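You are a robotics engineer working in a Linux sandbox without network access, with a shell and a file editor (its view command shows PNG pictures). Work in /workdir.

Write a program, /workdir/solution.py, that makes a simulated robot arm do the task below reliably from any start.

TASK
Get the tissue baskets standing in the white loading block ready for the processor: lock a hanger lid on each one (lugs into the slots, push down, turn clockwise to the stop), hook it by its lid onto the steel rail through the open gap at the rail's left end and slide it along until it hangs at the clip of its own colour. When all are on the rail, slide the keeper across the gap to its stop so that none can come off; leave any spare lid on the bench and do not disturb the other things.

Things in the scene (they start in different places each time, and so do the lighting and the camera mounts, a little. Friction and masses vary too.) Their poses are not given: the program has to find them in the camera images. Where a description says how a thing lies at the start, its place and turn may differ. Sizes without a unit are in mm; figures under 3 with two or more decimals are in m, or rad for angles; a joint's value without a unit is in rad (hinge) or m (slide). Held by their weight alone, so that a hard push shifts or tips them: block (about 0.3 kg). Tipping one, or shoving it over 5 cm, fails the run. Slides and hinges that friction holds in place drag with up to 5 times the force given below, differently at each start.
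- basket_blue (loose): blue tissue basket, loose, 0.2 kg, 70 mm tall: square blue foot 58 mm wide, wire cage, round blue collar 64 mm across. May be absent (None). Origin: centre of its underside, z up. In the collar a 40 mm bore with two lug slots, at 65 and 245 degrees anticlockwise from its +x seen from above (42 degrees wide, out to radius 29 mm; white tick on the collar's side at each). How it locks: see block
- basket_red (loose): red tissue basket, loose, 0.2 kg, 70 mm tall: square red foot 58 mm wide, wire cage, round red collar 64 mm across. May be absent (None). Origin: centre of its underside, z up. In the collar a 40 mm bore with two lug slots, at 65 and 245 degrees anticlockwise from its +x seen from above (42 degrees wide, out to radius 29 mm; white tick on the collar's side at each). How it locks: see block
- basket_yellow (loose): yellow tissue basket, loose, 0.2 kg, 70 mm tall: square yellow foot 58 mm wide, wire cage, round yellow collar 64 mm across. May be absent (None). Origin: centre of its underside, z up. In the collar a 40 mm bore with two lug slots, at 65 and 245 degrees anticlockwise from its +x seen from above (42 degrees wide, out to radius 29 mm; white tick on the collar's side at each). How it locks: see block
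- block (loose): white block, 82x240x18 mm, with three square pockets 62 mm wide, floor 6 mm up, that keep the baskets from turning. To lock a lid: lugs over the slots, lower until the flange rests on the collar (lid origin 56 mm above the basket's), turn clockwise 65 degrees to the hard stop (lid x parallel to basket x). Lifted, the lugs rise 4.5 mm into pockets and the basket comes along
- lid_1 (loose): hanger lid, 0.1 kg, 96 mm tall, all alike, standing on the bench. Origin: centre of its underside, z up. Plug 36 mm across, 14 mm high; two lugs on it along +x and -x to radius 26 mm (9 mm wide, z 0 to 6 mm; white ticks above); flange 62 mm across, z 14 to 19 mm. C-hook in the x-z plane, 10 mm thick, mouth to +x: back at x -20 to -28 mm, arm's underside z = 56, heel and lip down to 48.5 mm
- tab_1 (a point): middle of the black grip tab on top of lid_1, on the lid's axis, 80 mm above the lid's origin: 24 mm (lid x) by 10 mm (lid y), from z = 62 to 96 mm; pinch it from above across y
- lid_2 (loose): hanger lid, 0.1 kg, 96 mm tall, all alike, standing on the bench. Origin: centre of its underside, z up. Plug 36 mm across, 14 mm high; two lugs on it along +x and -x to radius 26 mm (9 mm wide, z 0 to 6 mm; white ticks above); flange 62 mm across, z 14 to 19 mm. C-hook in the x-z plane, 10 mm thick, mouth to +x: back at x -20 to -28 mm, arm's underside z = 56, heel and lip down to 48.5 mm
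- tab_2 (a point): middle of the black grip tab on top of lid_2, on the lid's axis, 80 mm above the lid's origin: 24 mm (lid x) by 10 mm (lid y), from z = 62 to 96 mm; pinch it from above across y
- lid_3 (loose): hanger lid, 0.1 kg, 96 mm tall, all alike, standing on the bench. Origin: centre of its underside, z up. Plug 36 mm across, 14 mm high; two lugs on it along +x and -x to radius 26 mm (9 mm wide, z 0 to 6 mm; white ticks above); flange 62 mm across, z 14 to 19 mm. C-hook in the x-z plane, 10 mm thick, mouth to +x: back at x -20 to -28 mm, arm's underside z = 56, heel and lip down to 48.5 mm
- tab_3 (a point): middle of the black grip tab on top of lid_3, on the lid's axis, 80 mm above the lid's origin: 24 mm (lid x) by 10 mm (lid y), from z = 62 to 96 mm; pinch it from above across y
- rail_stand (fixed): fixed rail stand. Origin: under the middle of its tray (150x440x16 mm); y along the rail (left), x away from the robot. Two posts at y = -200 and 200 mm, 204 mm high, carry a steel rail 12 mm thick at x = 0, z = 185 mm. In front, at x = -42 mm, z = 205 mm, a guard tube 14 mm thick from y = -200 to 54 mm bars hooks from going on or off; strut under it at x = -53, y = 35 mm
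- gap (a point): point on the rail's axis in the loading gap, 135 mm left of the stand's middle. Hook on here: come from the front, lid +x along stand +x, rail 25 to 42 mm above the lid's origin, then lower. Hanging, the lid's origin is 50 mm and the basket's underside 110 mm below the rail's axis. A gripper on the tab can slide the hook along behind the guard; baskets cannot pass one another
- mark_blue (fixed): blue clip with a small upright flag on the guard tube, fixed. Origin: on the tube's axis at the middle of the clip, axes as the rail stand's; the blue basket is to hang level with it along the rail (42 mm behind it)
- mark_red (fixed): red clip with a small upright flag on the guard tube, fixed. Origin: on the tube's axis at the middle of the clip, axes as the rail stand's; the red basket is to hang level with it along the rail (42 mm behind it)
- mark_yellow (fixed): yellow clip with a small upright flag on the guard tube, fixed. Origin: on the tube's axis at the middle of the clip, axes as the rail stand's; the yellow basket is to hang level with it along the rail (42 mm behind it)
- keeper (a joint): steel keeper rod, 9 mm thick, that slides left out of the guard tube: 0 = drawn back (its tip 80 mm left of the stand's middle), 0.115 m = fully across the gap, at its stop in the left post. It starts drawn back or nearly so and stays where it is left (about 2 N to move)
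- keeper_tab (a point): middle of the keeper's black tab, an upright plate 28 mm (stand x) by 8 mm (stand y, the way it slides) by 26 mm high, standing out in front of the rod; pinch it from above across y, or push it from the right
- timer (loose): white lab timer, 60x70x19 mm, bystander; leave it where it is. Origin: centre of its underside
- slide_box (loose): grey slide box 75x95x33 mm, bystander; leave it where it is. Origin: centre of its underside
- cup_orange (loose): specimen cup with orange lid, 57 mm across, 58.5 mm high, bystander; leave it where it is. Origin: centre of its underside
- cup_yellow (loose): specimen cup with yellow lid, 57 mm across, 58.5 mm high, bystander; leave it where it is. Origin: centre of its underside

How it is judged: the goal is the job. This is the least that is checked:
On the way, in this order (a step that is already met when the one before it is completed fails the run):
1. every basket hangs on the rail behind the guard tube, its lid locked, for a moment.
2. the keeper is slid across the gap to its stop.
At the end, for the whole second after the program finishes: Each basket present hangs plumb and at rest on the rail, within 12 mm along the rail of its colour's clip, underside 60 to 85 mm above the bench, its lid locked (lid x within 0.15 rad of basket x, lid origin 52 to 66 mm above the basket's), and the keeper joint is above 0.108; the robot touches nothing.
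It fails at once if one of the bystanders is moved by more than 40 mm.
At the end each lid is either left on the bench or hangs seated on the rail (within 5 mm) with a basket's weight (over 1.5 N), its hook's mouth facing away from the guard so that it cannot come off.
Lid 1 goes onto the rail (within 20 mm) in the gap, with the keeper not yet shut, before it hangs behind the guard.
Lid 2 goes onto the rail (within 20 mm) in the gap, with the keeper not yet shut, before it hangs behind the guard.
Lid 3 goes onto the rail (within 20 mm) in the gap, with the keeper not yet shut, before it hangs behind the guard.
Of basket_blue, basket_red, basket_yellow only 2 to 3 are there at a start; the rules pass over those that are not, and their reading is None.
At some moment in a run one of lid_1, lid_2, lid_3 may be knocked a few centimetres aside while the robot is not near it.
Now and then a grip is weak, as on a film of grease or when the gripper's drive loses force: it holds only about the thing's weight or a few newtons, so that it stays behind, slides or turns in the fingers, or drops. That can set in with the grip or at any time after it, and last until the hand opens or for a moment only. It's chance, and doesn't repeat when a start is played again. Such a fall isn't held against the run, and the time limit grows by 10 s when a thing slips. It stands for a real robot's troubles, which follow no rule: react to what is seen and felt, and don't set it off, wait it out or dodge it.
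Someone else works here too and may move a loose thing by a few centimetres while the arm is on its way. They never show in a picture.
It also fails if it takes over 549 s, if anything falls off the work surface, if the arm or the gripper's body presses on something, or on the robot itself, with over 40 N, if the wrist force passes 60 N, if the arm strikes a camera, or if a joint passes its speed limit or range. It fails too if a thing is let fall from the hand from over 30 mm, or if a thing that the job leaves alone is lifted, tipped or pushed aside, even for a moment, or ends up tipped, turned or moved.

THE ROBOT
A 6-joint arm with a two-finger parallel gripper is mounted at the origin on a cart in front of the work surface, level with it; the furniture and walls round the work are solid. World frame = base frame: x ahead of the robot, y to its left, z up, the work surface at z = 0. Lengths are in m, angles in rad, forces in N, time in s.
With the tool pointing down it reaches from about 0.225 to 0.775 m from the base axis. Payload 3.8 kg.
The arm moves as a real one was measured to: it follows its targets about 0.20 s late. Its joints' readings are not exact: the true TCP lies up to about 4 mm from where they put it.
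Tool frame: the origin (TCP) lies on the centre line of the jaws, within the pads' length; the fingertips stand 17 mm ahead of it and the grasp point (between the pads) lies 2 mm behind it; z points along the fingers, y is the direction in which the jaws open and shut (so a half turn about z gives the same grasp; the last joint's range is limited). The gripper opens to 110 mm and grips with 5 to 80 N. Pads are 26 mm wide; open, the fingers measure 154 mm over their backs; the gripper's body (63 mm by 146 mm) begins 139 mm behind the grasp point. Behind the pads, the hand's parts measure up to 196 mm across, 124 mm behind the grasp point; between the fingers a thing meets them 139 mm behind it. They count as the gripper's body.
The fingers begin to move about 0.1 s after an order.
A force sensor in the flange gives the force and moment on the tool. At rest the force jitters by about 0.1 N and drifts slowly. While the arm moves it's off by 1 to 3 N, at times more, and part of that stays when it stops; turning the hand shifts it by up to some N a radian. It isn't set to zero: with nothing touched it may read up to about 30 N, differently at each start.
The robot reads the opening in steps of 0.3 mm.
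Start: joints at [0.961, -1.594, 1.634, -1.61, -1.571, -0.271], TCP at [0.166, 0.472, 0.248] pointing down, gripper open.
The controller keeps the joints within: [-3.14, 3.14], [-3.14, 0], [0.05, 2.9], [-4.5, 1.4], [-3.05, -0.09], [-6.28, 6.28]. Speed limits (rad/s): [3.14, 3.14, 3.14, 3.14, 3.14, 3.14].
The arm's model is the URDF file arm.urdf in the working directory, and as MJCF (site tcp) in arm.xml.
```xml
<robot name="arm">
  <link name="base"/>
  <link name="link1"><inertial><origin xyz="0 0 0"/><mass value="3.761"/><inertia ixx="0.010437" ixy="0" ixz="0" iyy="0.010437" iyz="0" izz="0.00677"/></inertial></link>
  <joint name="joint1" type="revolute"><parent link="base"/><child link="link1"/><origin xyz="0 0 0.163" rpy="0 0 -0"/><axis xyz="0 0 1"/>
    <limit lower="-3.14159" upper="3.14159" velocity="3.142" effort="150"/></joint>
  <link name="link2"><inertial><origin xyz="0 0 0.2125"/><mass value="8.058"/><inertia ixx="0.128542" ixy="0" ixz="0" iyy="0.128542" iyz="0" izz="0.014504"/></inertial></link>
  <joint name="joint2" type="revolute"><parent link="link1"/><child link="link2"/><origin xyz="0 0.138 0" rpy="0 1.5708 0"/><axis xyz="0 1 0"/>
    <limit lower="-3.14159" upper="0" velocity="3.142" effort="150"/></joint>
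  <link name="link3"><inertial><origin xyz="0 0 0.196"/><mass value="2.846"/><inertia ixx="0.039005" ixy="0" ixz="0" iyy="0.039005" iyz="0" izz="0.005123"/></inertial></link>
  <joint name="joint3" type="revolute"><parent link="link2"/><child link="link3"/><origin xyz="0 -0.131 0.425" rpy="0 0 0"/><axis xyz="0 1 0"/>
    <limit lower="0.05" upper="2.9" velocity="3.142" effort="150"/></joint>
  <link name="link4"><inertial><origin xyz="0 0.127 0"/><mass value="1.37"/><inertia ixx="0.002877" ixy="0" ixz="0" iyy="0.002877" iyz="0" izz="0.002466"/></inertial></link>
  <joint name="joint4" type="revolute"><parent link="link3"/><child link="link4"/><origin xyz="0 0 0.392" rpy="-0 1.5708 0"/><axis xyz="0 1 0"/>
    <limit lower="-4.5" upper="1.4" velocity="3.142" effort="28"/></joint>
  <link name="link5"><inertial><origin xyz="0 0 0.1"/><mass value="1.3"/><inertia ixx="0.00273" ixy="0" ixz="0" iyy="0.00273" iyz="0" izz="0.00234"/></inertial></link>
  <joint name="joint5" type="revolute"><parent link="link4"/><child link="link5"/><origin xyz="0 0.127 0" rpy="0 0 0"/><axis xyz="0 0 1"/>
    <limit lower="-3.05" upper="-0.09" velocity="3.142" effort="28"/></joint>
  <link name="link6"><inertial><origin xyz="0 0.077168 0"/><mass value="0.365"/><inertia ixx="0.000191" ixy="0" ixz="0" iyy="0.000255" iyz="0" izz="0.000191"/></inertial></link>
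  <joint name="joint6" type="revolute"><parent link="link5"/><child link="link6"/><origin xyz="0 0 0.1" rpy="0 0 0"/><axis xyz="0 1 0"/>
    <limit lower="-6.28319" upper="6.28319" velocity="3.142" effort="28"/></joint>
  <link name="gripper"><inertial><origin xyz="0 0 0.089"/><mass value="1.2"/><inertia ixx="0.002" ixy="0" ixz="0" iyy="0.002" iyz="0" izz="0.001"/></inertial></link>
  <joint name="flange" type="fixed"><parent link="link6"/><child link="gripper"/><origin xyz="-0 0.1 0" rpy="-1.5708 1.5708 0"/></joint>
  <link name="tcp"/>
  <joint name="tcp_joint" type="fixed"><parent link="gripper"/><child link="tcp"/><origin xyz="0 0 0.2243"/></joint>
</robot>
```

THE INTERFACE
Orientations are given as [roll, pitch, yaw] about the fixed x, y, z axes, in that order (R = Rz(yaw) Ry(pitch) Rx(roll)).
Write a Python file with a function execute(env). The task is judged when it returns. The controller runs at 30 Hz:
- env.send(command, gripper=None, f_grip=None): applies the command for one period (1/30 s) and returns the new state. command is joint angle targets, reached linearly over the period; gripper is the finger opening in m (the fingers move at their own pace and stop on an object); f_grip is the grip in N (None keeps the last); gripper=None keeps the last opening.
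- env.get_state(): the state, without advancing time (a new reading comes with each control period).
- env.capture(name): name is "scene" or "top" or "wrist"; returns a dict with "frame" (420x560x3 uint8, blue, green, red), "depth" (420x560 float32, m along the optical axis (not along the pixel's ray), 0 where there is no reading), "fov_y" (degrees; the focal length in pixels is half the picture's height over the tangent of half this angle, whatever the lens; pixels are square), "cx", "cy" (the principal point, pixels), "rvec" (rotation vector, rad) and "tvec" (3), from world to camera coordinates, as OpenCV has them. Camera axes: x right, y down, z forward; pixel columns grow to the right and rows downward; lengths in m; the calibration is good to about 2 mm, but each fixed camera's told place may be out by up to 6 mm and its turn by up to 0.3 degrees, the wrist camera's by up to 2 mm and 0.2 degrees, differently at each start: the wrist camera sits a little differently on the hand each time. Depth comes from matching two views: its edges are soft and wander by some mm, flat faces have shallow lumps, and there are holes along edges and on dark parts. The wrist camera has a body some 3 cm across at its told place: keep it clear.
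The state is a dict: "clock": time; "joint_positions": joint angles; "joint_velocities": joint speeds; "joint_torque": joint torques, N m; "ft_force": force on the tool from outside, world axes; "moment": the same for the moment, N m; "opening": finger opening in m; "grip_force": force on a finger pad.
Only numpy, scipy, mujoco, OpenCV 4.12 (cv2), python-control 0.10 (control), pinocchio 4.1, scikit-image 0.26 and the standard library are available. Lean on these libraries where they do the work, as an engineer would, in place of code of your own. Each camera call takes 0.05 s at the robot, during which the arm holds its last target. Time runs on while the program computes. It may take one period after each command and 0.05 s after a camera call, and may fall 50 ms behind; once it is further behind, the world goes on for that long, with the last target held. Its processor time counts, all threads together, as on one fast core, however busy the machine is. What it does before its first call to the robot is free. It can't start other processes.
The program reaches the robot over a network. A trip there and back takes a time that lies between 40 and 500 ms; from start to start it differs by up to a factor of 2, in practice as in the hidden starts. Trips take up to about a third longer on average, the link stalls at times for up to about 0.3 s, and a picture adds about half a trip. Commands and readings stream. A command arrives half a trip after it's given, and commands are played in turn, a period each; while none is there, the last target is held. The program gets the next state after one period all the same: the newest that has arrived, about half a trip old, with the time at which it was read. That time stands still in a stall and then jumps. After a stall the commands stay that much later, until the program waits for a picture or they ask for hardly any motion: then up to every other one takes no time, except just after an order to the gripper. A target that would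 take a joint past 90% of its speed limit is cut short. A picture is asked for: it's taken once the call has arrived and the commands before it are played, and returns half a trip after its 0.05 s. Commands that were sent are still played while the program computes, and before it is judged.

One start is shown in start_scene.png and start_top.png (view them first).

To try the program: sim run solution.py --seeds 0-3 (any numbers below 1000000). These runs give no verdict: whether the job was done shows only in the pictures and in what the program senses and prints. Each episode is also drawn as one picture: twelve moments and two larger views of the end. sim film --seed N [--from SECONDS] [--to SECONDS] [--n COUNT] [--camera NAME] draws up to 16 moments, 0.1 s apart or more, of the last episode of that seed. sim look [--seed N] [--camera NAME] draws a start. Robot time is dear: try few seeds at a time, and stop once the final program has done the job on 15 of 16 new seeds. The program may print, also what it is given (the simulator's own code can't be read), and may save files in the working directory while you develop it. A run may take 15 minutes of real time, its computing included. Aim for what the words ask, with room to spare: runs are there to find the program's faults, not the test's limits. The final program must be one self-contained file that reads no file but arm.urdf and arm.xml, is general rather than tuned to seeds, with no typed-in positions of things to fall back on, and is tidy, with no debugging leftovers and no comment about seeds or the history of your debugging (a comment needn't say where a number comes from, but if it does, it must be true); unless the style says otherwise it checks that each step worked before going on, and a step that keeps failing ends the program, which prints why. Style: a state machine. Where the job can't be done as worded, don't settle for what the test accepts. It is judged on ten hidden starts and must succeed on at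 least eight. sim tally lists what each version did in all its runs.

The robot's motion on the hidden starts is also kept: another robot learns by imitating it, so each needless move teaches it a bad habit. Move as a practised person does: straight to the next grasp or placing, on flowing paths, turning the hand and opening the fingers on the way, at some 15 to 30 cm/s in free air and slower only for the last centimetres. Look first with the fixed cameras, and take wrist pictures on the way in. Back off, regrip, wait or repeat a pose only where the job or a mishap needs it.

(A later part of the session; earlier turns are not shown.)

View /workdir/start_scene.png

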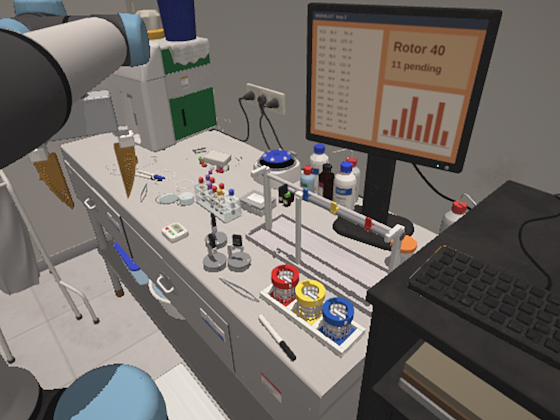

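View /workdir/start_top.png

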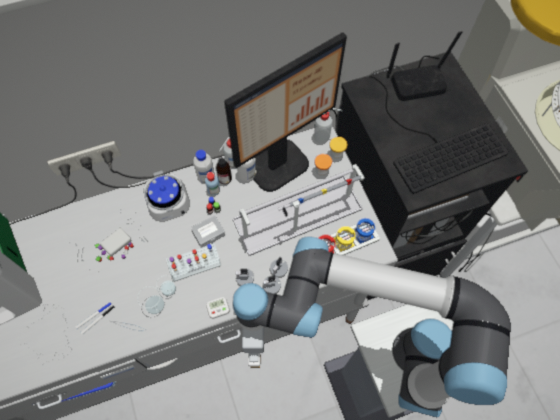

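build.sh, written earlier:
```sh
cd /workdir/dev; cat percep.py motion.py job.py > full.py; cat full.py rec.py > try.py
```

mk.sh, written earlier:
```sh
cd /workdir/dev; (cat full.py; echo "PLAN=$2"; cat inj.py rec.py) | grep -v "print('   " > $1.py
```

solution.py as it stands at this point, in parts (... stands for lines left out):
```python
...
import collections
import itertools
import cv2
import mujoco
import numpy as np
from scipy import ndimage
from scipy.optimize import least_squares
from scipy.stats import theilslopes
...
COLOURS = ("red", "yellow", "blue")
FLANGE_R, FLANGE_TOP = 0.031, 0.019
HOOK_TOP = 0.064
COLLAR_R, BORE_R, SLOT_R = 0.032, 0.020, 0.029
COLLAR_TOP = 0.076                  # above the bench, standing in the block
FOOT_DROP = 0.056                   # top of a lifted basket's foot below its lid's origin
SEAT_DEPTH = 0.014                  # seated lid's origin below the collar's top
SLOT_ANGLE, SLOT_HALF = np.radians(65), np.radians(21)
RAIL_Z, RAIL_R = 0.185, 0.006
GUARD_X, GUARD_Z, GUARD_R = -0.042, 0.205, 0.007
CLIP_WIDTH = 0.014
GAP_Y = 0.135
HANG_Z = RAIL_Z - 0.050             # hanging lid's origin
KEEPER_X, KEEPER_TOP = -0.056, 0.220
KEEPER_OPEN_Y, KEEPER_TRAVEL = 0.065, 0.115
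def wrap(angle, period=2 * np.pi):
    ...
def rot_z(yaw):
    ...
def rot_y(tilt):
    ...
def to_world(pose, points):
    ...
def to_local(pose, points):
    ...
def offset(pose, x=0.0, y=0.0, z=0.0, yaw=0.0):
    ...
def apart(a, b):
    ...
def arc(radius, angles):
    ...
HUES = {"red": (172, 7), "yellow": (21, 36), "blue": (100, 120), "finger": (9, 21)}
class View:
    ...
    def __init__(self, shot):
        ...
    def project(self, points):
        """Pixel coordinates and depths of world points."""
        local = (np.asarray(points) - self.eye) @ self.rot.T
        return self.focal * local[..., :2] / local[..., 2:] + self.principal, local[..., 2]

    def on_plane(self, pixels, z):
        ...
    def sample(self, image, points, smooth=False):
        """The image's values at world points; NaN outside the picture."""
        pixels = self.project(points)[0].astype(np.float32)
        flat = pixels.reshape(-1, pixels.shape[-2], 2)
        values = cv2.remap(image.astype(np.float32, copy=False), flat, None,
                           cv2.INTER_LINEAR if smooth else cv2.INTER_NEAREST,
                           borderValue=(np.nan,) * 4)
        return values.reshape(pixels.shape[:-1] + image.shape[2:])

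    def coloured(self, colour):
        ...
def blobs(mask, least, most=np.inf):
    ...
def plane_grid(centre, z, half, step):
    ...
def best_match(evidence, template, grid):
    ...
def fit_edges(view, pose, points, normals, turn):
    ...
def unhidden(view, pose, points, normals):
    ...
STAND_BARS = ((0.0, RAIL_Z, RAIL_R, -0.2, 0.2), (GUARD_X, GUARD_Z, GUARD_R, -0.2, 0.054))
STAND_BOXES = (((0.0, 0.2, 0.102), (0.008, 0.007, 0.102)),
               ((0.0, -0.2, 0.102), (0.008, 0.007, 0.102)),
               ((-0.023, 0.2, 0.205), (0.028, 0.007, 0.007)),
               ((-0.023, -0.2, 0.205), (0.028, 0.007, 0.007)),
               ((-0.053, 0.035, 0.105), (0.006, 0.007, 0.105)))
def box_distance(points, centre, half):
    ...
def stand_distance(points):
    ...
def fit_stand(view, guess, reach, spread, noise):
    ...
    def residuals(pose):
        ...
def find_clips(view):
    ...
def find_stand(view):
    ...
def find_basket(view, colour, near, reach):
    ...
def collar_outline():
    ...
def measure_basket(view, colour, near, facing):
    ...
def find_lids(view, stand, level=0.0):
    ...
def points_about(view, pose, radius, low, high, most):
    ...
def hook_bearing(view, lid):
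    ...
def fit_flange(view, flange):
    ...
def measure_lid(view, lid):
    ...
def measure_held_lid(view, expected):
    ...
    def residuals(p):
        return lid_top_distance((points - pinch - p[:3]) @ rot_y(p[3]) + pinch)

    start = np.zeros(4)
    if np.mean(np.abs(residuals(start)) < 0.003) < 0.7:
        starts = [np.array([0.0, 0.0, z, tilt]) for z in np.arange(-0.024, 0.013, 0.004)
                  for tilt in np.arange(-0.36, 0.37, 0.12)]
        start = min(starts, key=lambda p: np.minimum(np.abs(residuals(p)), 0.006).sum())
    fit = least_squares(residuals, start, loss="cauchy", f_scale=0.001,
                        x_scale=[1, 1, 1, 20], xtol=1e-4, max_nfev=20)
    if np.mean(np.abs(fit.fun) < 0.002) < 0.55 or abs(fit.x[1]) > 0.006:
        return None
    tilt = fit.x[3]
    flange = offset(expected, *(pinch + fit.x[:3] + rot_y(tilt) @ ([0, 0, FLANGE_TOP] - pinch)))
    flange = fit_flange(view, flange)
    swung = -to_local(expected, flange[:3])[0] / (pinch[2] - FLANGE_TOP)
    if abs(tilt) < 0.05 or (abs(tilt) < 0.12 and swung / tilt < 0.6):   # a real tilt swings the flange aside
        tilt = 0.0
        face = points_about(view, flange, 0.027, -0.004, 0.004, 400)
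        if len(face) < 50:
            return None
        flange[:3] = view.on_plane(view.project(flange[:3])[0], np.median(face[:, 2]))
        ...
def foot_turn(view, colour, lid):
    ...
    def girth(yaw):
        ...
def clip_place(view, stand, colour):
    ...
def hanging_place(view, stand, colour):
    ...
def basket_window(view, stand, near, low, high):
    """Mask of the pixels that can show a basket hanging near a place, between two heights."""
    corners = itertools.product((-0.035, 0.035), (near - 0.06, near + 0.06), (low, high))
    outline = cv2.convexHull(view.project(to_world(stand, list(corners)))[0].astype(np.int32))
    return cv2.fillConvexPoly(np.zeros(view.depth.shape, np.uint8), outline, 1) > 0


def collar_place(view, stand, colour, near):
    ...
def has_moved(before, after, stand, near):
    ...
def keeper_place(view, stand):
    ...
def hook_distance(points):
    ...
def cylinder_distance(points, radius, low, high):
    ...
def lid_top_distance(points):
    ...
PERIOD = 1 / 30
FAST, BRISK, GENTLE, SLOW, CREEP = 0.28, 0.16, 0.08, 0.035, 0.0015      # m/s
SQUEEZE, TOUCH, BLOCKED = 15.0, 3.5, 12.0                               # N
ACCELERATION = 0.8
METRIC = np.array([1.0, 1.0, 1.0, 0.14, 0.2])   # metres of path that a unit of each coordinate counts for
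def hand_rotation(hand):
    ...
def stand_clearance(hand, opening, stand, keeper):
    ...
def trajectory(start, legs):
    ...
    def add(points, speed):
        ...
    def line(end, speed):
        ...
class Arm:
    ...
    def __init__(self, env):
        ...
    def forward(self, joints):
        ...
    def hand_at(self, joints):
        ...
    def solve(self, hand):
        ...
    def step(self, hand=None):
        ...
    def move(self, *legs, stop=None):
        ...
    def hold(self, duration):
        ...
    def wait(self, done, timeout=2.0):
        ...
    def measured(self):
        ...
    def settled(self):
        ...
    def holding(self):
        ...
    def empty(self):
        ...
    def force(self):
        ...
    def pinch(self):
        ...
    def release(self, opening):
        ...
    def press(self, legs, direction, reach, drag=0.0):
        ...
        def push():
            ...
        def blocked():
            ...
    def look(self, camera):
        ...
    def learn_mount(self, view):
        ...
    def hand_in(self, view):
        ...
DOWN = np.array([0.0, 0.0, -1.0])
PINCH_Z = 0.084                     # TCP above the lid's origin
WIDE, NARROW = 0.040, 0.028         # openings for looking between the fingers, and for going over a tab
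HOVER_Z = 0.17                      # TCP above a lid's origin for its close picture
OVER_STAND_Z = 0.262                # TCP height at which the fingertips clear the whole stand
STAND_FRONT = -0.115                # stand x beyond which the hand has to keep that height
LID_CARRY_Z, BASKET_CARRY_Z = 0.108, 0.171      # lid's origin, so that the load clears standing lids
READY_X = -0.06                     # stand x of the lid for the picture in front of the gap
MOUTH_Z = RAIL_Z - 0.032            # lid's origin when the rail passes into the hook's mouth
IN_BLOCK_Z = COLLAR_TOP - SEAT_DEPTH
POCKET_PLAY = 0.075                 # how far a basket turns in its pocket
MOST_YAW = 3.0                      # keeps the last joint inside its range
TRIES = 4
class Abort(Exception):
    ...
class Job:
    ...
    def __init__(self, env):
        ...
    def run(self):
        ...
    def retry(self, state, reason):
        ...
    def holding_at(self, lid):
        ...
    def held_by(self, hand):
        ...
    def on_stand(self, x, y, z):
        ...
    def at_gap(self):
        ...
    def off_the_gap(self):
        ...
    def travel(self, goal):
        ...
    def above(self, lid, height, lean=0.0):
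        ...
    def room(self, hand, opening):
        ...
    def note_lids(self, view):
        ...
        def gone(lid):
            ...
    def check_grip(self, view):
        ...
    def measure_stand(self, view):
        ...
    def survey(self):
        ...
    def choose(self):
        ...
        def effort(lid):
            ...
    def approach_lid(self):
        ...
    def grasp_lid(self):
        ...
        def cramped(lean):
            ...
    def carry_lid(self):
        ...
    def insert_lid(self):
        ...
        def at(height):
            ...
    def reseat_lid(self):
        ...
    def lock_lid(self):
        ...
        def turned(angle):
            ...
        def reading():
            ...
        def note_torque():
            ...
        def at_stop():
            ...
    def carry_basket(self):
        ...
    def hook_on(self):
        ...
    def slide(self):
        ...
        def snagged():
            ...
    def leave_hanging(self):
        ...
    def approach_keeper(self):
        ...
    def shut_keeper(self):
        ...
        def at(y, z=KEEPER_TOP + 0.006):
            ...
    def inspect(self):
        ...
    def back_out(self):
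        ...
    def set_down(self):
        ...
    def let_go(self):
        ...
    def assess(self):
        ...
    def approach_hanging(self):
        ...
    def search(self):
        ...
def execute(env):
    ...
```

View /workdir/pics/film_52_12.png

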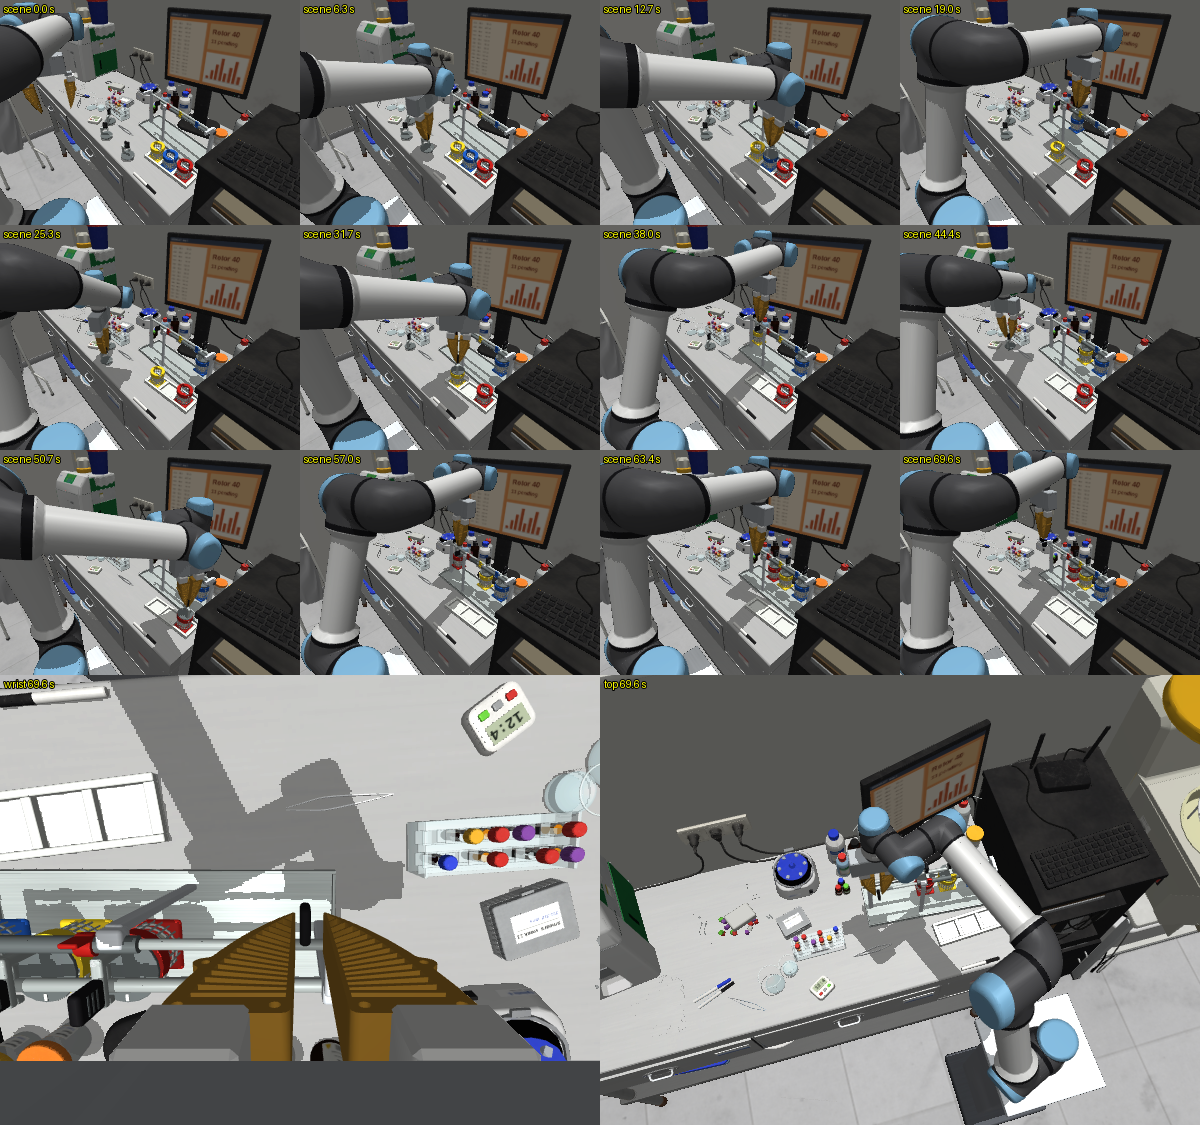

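```bash
cd /workdir && python - <<'E'
import re
p='dev/percep.py'
s=open(p).read()
s=s.replace('"""Pixel coordinates and depths of world points."""','"""Pixel coordinates of world points."""')
s=s.replace("+ self.principal, local[..., 2]\n","+ self.principal\n")
s=s.replace("self.project(points)[0].astype","self.project(points).astype")
s=s.replace("view.project(flange[:3])[0]","view.project(flange[:3])")
s=s.replace("view.project(to_world(stand, list(corners)))[0].astype","view.project(to_world(stand, list(corners))).astype")
open(p,'w').write(s)
E
grep -n "project" dev/percep.py dev/motion.py dev/job.py; sh dev/build.sh; cp dev/full.py solution.py
sh dev/mk.sh fa "[('lock_lid',1,'short',0.3),('inspect',1,'fake',0)]"; sim run dev/fa.py --seeds 3 2>&1 | tail -80
```

```text
dev/percep.py:111:    def project(self, points):
dev/percep.py:124:        pixels = self.project(points).astype(np.float32)
dev/percep.py:437:        flange[:3] = view.on_plane(view.project(flange[:3]), np.median(face[:, 2]))
dev/percep.py:493:    outline = cv2.convexHull(view.project(to_world(stand, list(corners))).astype(np.int32))
seed 3: ran (72.08 s, 0.27 s of it while the program computed)
  peaks (forces smoothed over 0.04 s; joint_speed as a share of its limit): {'wrist_N': 12.61, 'joint_speed': 0.62}; upsets: ['lid_1 was moved 25 mm at 2.6 s', 'lid_3 knocked at 36.8 s']
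  printed:
      INJECT lock_lid short 0.3
    16.2 s: the lid is not turned to its stop
      > 16.2 set_down
      > 19.9 let_go
      > 21.1 assess
      > 21.9 approach_lid
      > 23.1 grasp_lid
      > 24.9 reseat_lid
      > 25.3 lock_lid
      > 26.6 carry_basket
      > 29.5 hook_on
      > 32.2 slide
      > 34.4 leave_hanging
      > 35.5 choose
      > 35.5 approach_lid
      > 38.6 grasp_lid
      > 40.2 carry_lid
      > 42.9 insert_lid
      > 45.0 lock_lid
      > 47.2 carry_basket
      > 49.7 hook_on
      > 51.8 slide
      > 52.9 leave_hanging
      > 54.1 choose
      > 54.1 approach_keeper
      > 55.8 shut_keeper
      > 61.0 inspect
      INJECT inspect fake 0
      > 62.6 assess
      > 63.4 grasp_lid
      > 64.9 slide
      > 65.2 leave_hanging
      > 66.4 choose
      > 66.4 inspect
    Done: every basket hangs at its clip and the keeper is shut.
    saved data/run_28680_3172.pkl
seed 3 drawn, picture: /workdir/pics/film_53_3.png
1 run
```

```bash
cd /workdir && sim run solution.py --seeds 24-31 2>&1 | tail -80
```

```text
seed 24: ran (81.88 s, 0.18 s of it while the program computed)
  peaks (forces smoothed over 0.04 s; joint_speed as a share of its limit): {'wrist_N': 18.13, 'joint_speed': 0.66}; upsets: ['lid_1 was moved 35 mm at 2.6 s', 'lid_2 knocked at 42.9 s']
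  printed:
    33.6 s: the lid does not seat on the collar
    Done: every basket hangs at its clip and the keeper is shut.
seed 25: ran (73.91 s, 0.15 s of it while the program computed)
  peaks (forces smoothed over 0.04 s; joint_speed as a share of its limit): {'wrist_N': 10.98, 'joint_speed': 0.56}
  printed:
    Done: every basket hangs at its clip and the keeper is shut.
seed 26: ran (49.39 s, 0.21 s of it while the program computed)
  peaks (forces smoothed over 0.04 s; joint_speed as a share of its limit): {'wrist_N': 11.36, 'joint_speed': 0.62}
  printed:
    Done: every basket hangs at its clip and the keeper is shut.
seed 27: ran (82.31 s, 0.18 s of it while the program computed)
  peaks (forces smoothed over 0.04 s; joint_speed as a share of its limit): {'wrist_N': 16.11, 'joint_speed': 0.65}; upsets: ['lid_1 was moved 32 mm at 3.1 s']
  printed:
    6.9 s: the lid slipped out of the fingers
    Done: every basket hangs at its clip and the keeper is shut.
seed 28: ran (61.02 s, 0.21 s of it while the program computed)
  peaks (forces smoothed over 0.04 s; joint_speed as a share of its limit): {'wrist_N': 18.29, 'joint_speed': 0.66}; upsets: ['lid_2 knocked at 48.9 s']
  printed:
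    Done: every basket hangs at its clip and the keeper is shut.
seed 29: ran (56.33 s, 0.17 s of it while the program computed)
  peaks (forces smoothed over 0.04 s; joint_speed as a share of its limit): {'wrist_N': 18.29, 'joint_speed': 0.58}; upsets: ['lid_2 knocked at 25.2 s']
  printed:
    Done: every basket hangs at its clip and the keeper is shut.
seed 30: ran (67.67 s, 0.23 s of it while the program computed)
  peaks (forces smoothed over 0.04 s; joint_speed as a share of its limit): {'wrist_N': 11.32, 'joint_speed': 0.63}
  printed:
    Done: every basket hangs at its clip and the keeper is shut.
seed 31: ran (73.0 s, 0.12 s of it while the program computed)
  peaks (forces smoothed over 0.04 s; joint_speed as a share of its limit): {'wrist_N': 15.86, 'joint_speed': 0.64}; upsets: ['lid_1 was moved 18 mm at 2.9 s', 'lid_3 knocked at 39.3 s']
  printed:
    7.0 s: the lid slipped out of the fingers
    Done: every basket hangs at its clip and the keeper is shut.
seed 24 drawn, picture: /workdir/pics/film_61_24.png
seed 25 drawn, picture: /workdir/pics/film_61_25.png
seed 26 drawn, picture: /workdir/pics/film_61_26.png
seed 27 drawn, picture: /workdir/pics/film_61_27.png
seed 28 drawn, picture: /workdir/pics/film_61_28.png
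seed 29 drawn, picture: /workdir/pics/film_61_29.png
seed 30 drawn, picture: /workdir/pics/film_61_30.png
seed 31 drawn, picture: /workdir/pics/film_61_31.png
8 run
```

```bash
cd /workdir && sim film --seed 27 --from 3 --to 10.5 --n 16 --camera wrist; sim film --seed 31 --from 3 --to 10.5 --n 16 --camera wrist; sim film --seed 24 --from 28 --to 40 --n 16 --camera wrist; sim tally | tail -30
```

```text
picture: /workdir/pics/part_7_27.png
picture: /workdir/pics/part_8_31.png
picture: /workdir/pics/part_9_24.png
versions 1-5: 20 runs
version 6, dev/try2.py: 1 runs, on seeds 1; peak wrist force 10 N, highest fall 0 mm, largest shift of a thing to be left alone 2 mm
version 7, dev/try2.py: 1 runs, on seeds 1; peak wrist force 10 N, highest fall 0 mm, largest shift of a thing to be left alone 2 mm
version 8, dev/try.py: 8 runs, on seeds 4-11; peak wrist force 24 N, highest fall 0 mm, largest shift of a thing to be left alone 24 mm
version 9, dev/try.py: 4 runs, on seeds 4-5,7,10; peak wrist force 16 N, highest fall 0 mm, largest shift of a thing to be left alone 7 mm
version 10, dev/fb.py: 1 runs, on seeds 3; peak wrist force 40 N, highest fall 2 mm, largest shift of a thing to be left alone 8 mm
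version 11, dev/fa.py: 1 runs, on seeds 2; peak wrist force 32 N, highest fall 2 mm, largest shift of a thing to be left alone 2 mm
version 12, dev/fb.py: 1 runs, on seeds 3; peak wrist force 10 N, highest fall 52 mm, largest shift of a thing to be left alone 2 mm
version 13, dev/fa.py: 1 runs, on seeds 2; peak wrist force 16 N, highest fall 64 mm, largest shift of a thing to be left alone 6 mm
version 14, dev/try.py: 12 runs, on seeds 12-23; peak wrist force 36 N, highest fall 0 mm, largest shift of a thing to be left alone 5 mm
version 15, solution.py: 2 runs, on seeds 12,15; peak wrist force 20 N, highest fall 0 mm, largest shift of a thing to be left alone 3 mm
version 16, dev/fa.py: 1 runs, on seeds 3; peak wrist force 13 N, highest fall 1 mm, largest shift of a thing to be left alone 8 mm
version 17, solution.py as it stands: 8 runs, on seeds 24-31; peak wrist force 18 N, highest fall 29 mm, largest shift of a thing to be left alone 14 mm
```

View /workdir/pics/part_7_27.png

View /workdir/pics/part_8_31.png

View /workdir/pics/part_9_24.png

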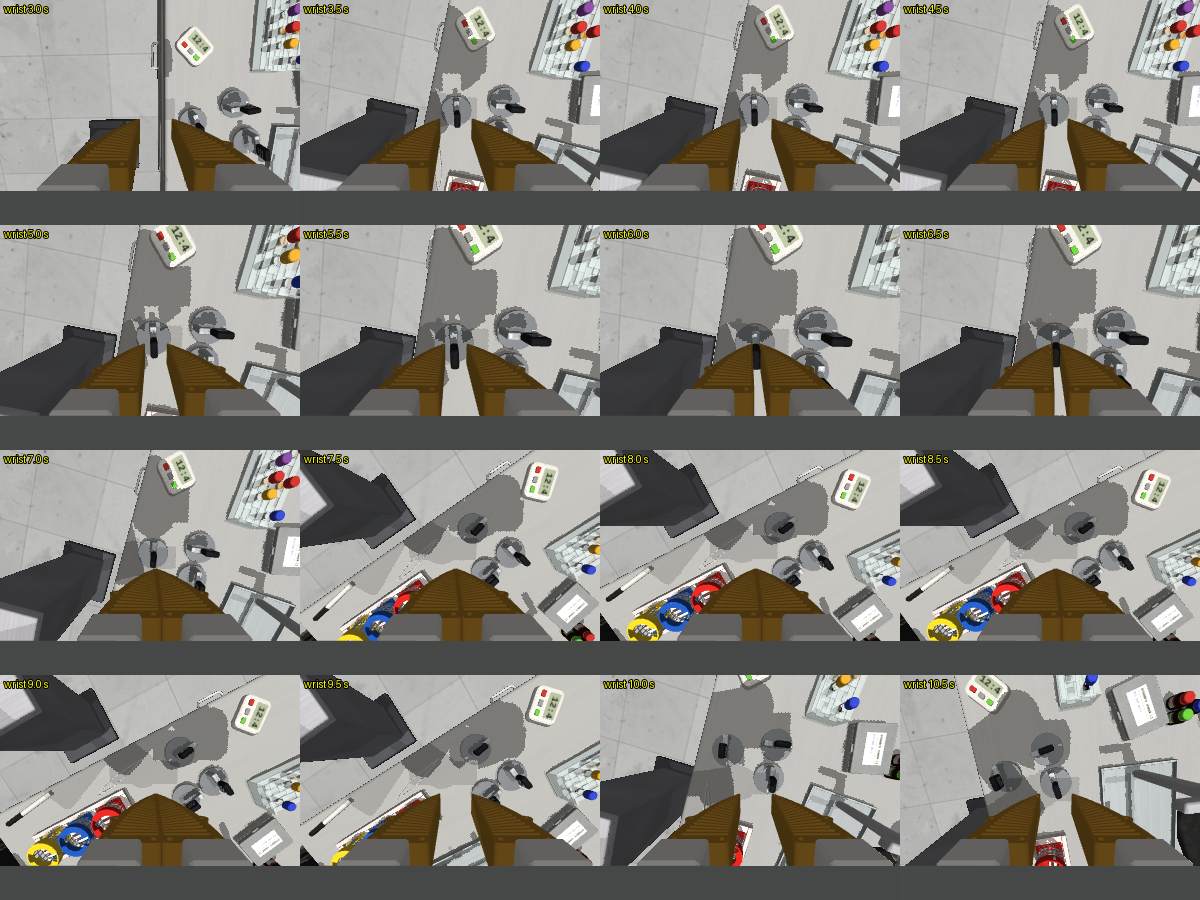

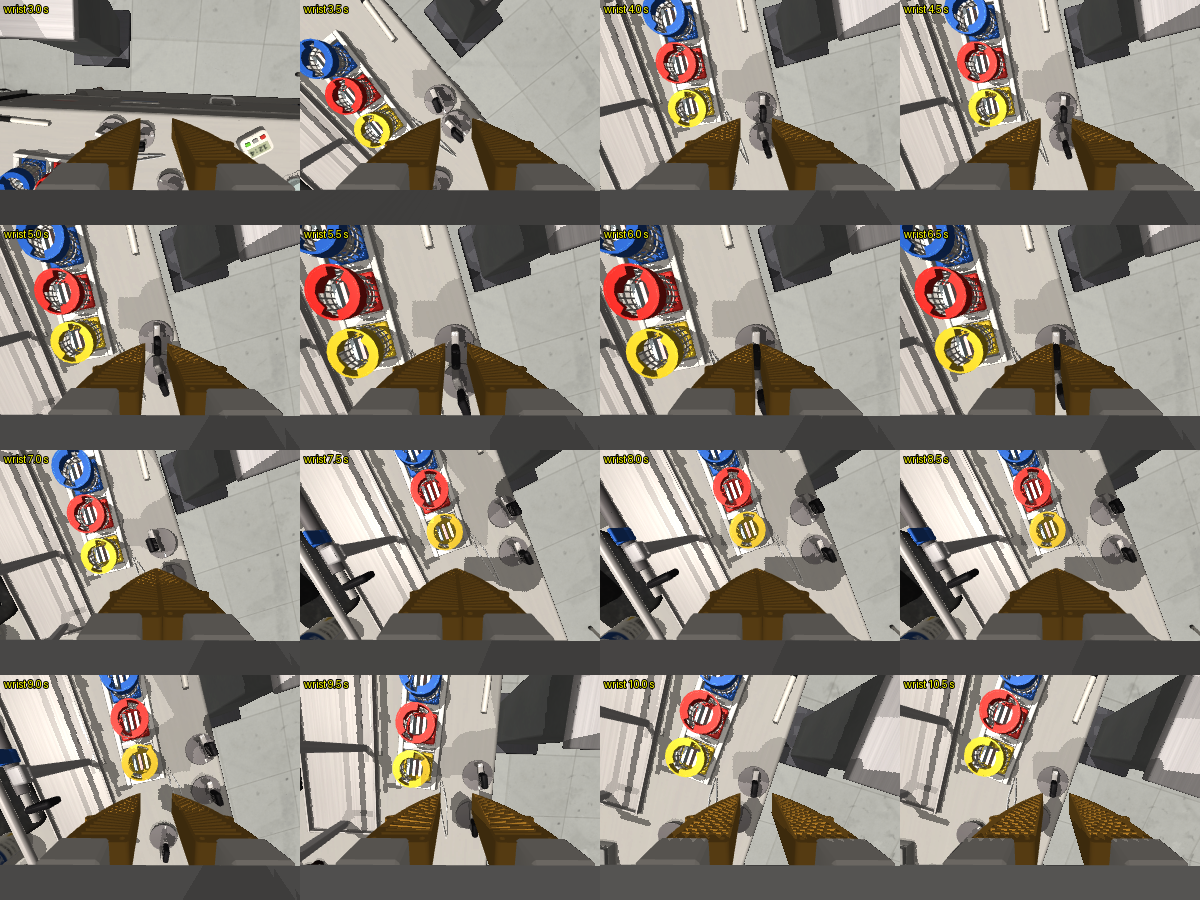

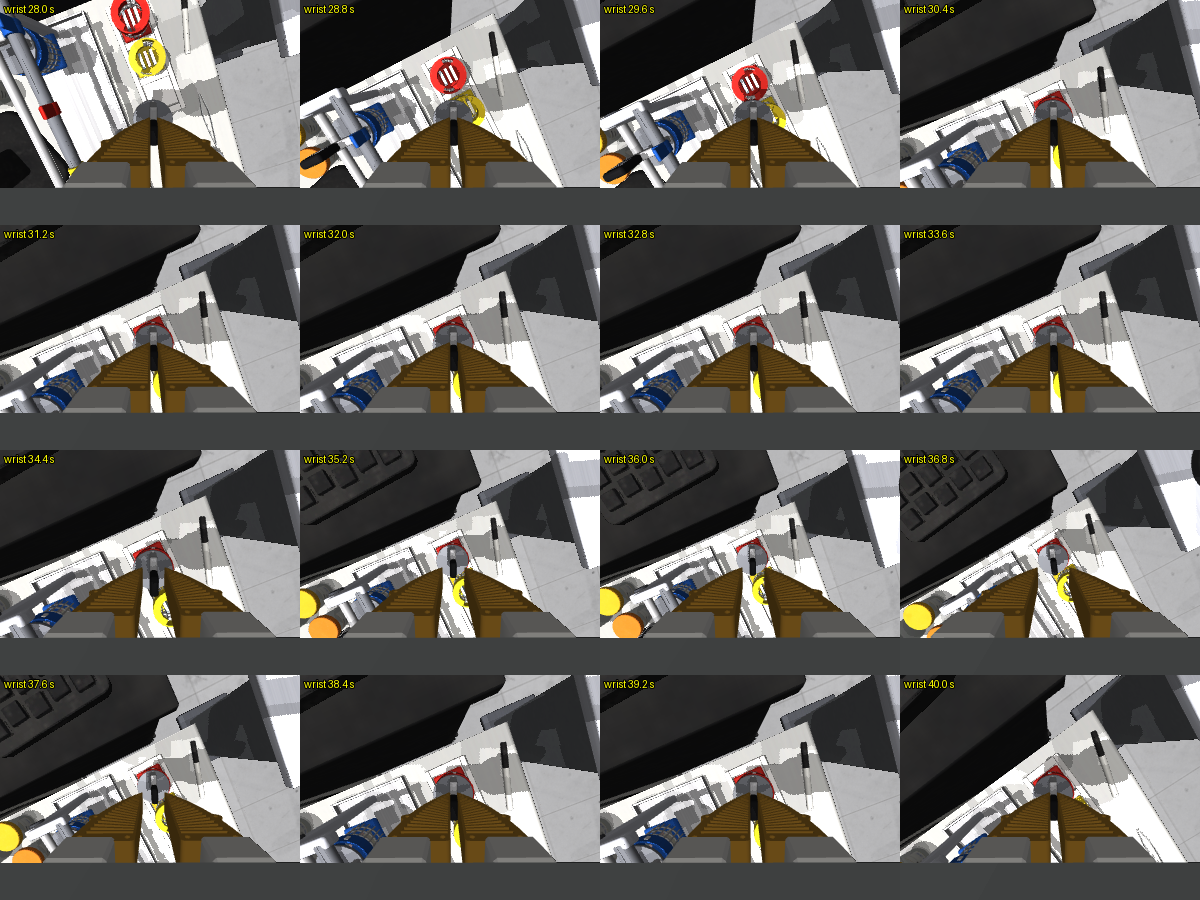

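```bash
cd /workdir && sim tally --help; sim film --help; sim tally | head -20; for s in 24 25 26 27 28 29 30 31; do sim film --seed $s --n 2 --camera scene; done
```

```text
usage: sim tally [-h] [program]

positional arguments:
  program

options:
  -h, --help  show this help message and exit
usage: sim film [-h] [--seed SEED] [--from START] [--to STOP] [--n N]
                [--camera CAMERA]

options:
  -h, --help       show this help message and exit
  --seed SEED
  --from START
  --to STOP
  --n N
  --camera CAMERA
versions 1-5: 20 runs
version 6, dev/try2.py: 1 runs, on seeds 1; peak wrist force 10 N, highest fall 0 mm, largest shift of a thing to be left alone 2 mm
version 7, dev/try2.py: 1 runs, on seeds 1; peak wrist force 10 N, highest fall 0 mm, largest shift of a thing to be left alone 2 mm
version 8, dev/try.py: 8 runs, on seeds 4-11; peak wrist force 24 N, highest fall 0 mm, largest shift of a thing to be left alone 24 mm
version 9, dev/try.py: 4 runs, on seeds 4-5,7,10; peak wrist force 16 N, highest fall 0 mm, largest shift of a thing to be left alone 7 mm
version 10, dev/fb.py: 1 runs, on seeds 3; peak wrist force 40 N, highest fall 2 mm, largest shift of a thing to be left alone 8 mm
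version 11, dev/fa.py: 1 runs, on seeds 2; peak wrist force 32 N, highest fall 2 mm, largest shift of a thing to be left alone 2 mm
version 12, dev/fb.py: 1 runs, on seeds 3; peak wrist force 10 N, highest fall 52 mm, largest shift of a thing to be left alone 2 mm
version 13, dev/fa.py: 1 runs, on seeds 2; peak wrist force 16 N, highest fall 64 mm, largest shift of a thing to be left alone 6 mm
version 14, dev/try.py: 12 runs, on seeds 12-23; peak wrist force 36 N, highest fall 0 mm, largest shift of a thing to be left alone 5 mm
version 15, solution.py: 2 runs, on seeds 12,15; peak wrist force 20 N, highest fall 0 mm, largest shift of a thing to be left alone 3 mm
version 16, dev/fa.py: 1 runs, on seeds 3; peak wrist force 13 N, highest fall 1 mm, largest shift of a thing to be left alone 8 mm
version 17, solution.py as it stands: 8 runs, on seeds 24-31; peak wrist force 18 N, highest fall 29 mm, largest shift of a thing to be left alone 14 mm
picture: /workdir/pics/part_10_24.png
picture: /workdir/pics/part_11_25.png
picture: /workdir/pics/part_12_26.png
picture: /workdir/pics/part_13_27.png
picture: /workdir/pics/part_14_28.png
picture: /workdir/pics/part_15_29.png
picture: /workdir/pics/part_16_30.png
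picture: /workdir/pics/part_17_31.png
```

```bash
cd /workdir && python - <<'E'
import cv2,numpy as np
rows=[]
for i,s in enumerate(range(24,32)):
    im=cv2.imread(f'pics/part_{10+i}_{s}.png'); print(im.shape)
E
```

View /workdir/pics/part_10_24.png

```text
(450, 1200, 3)
(450, 1200, 3)
(450, 1200, 3)
(450, 1200, 3)
(450, 1200, 3)
(450, 1200, 3)
(450, 1200, 3)
(450, 1200, 3)
```

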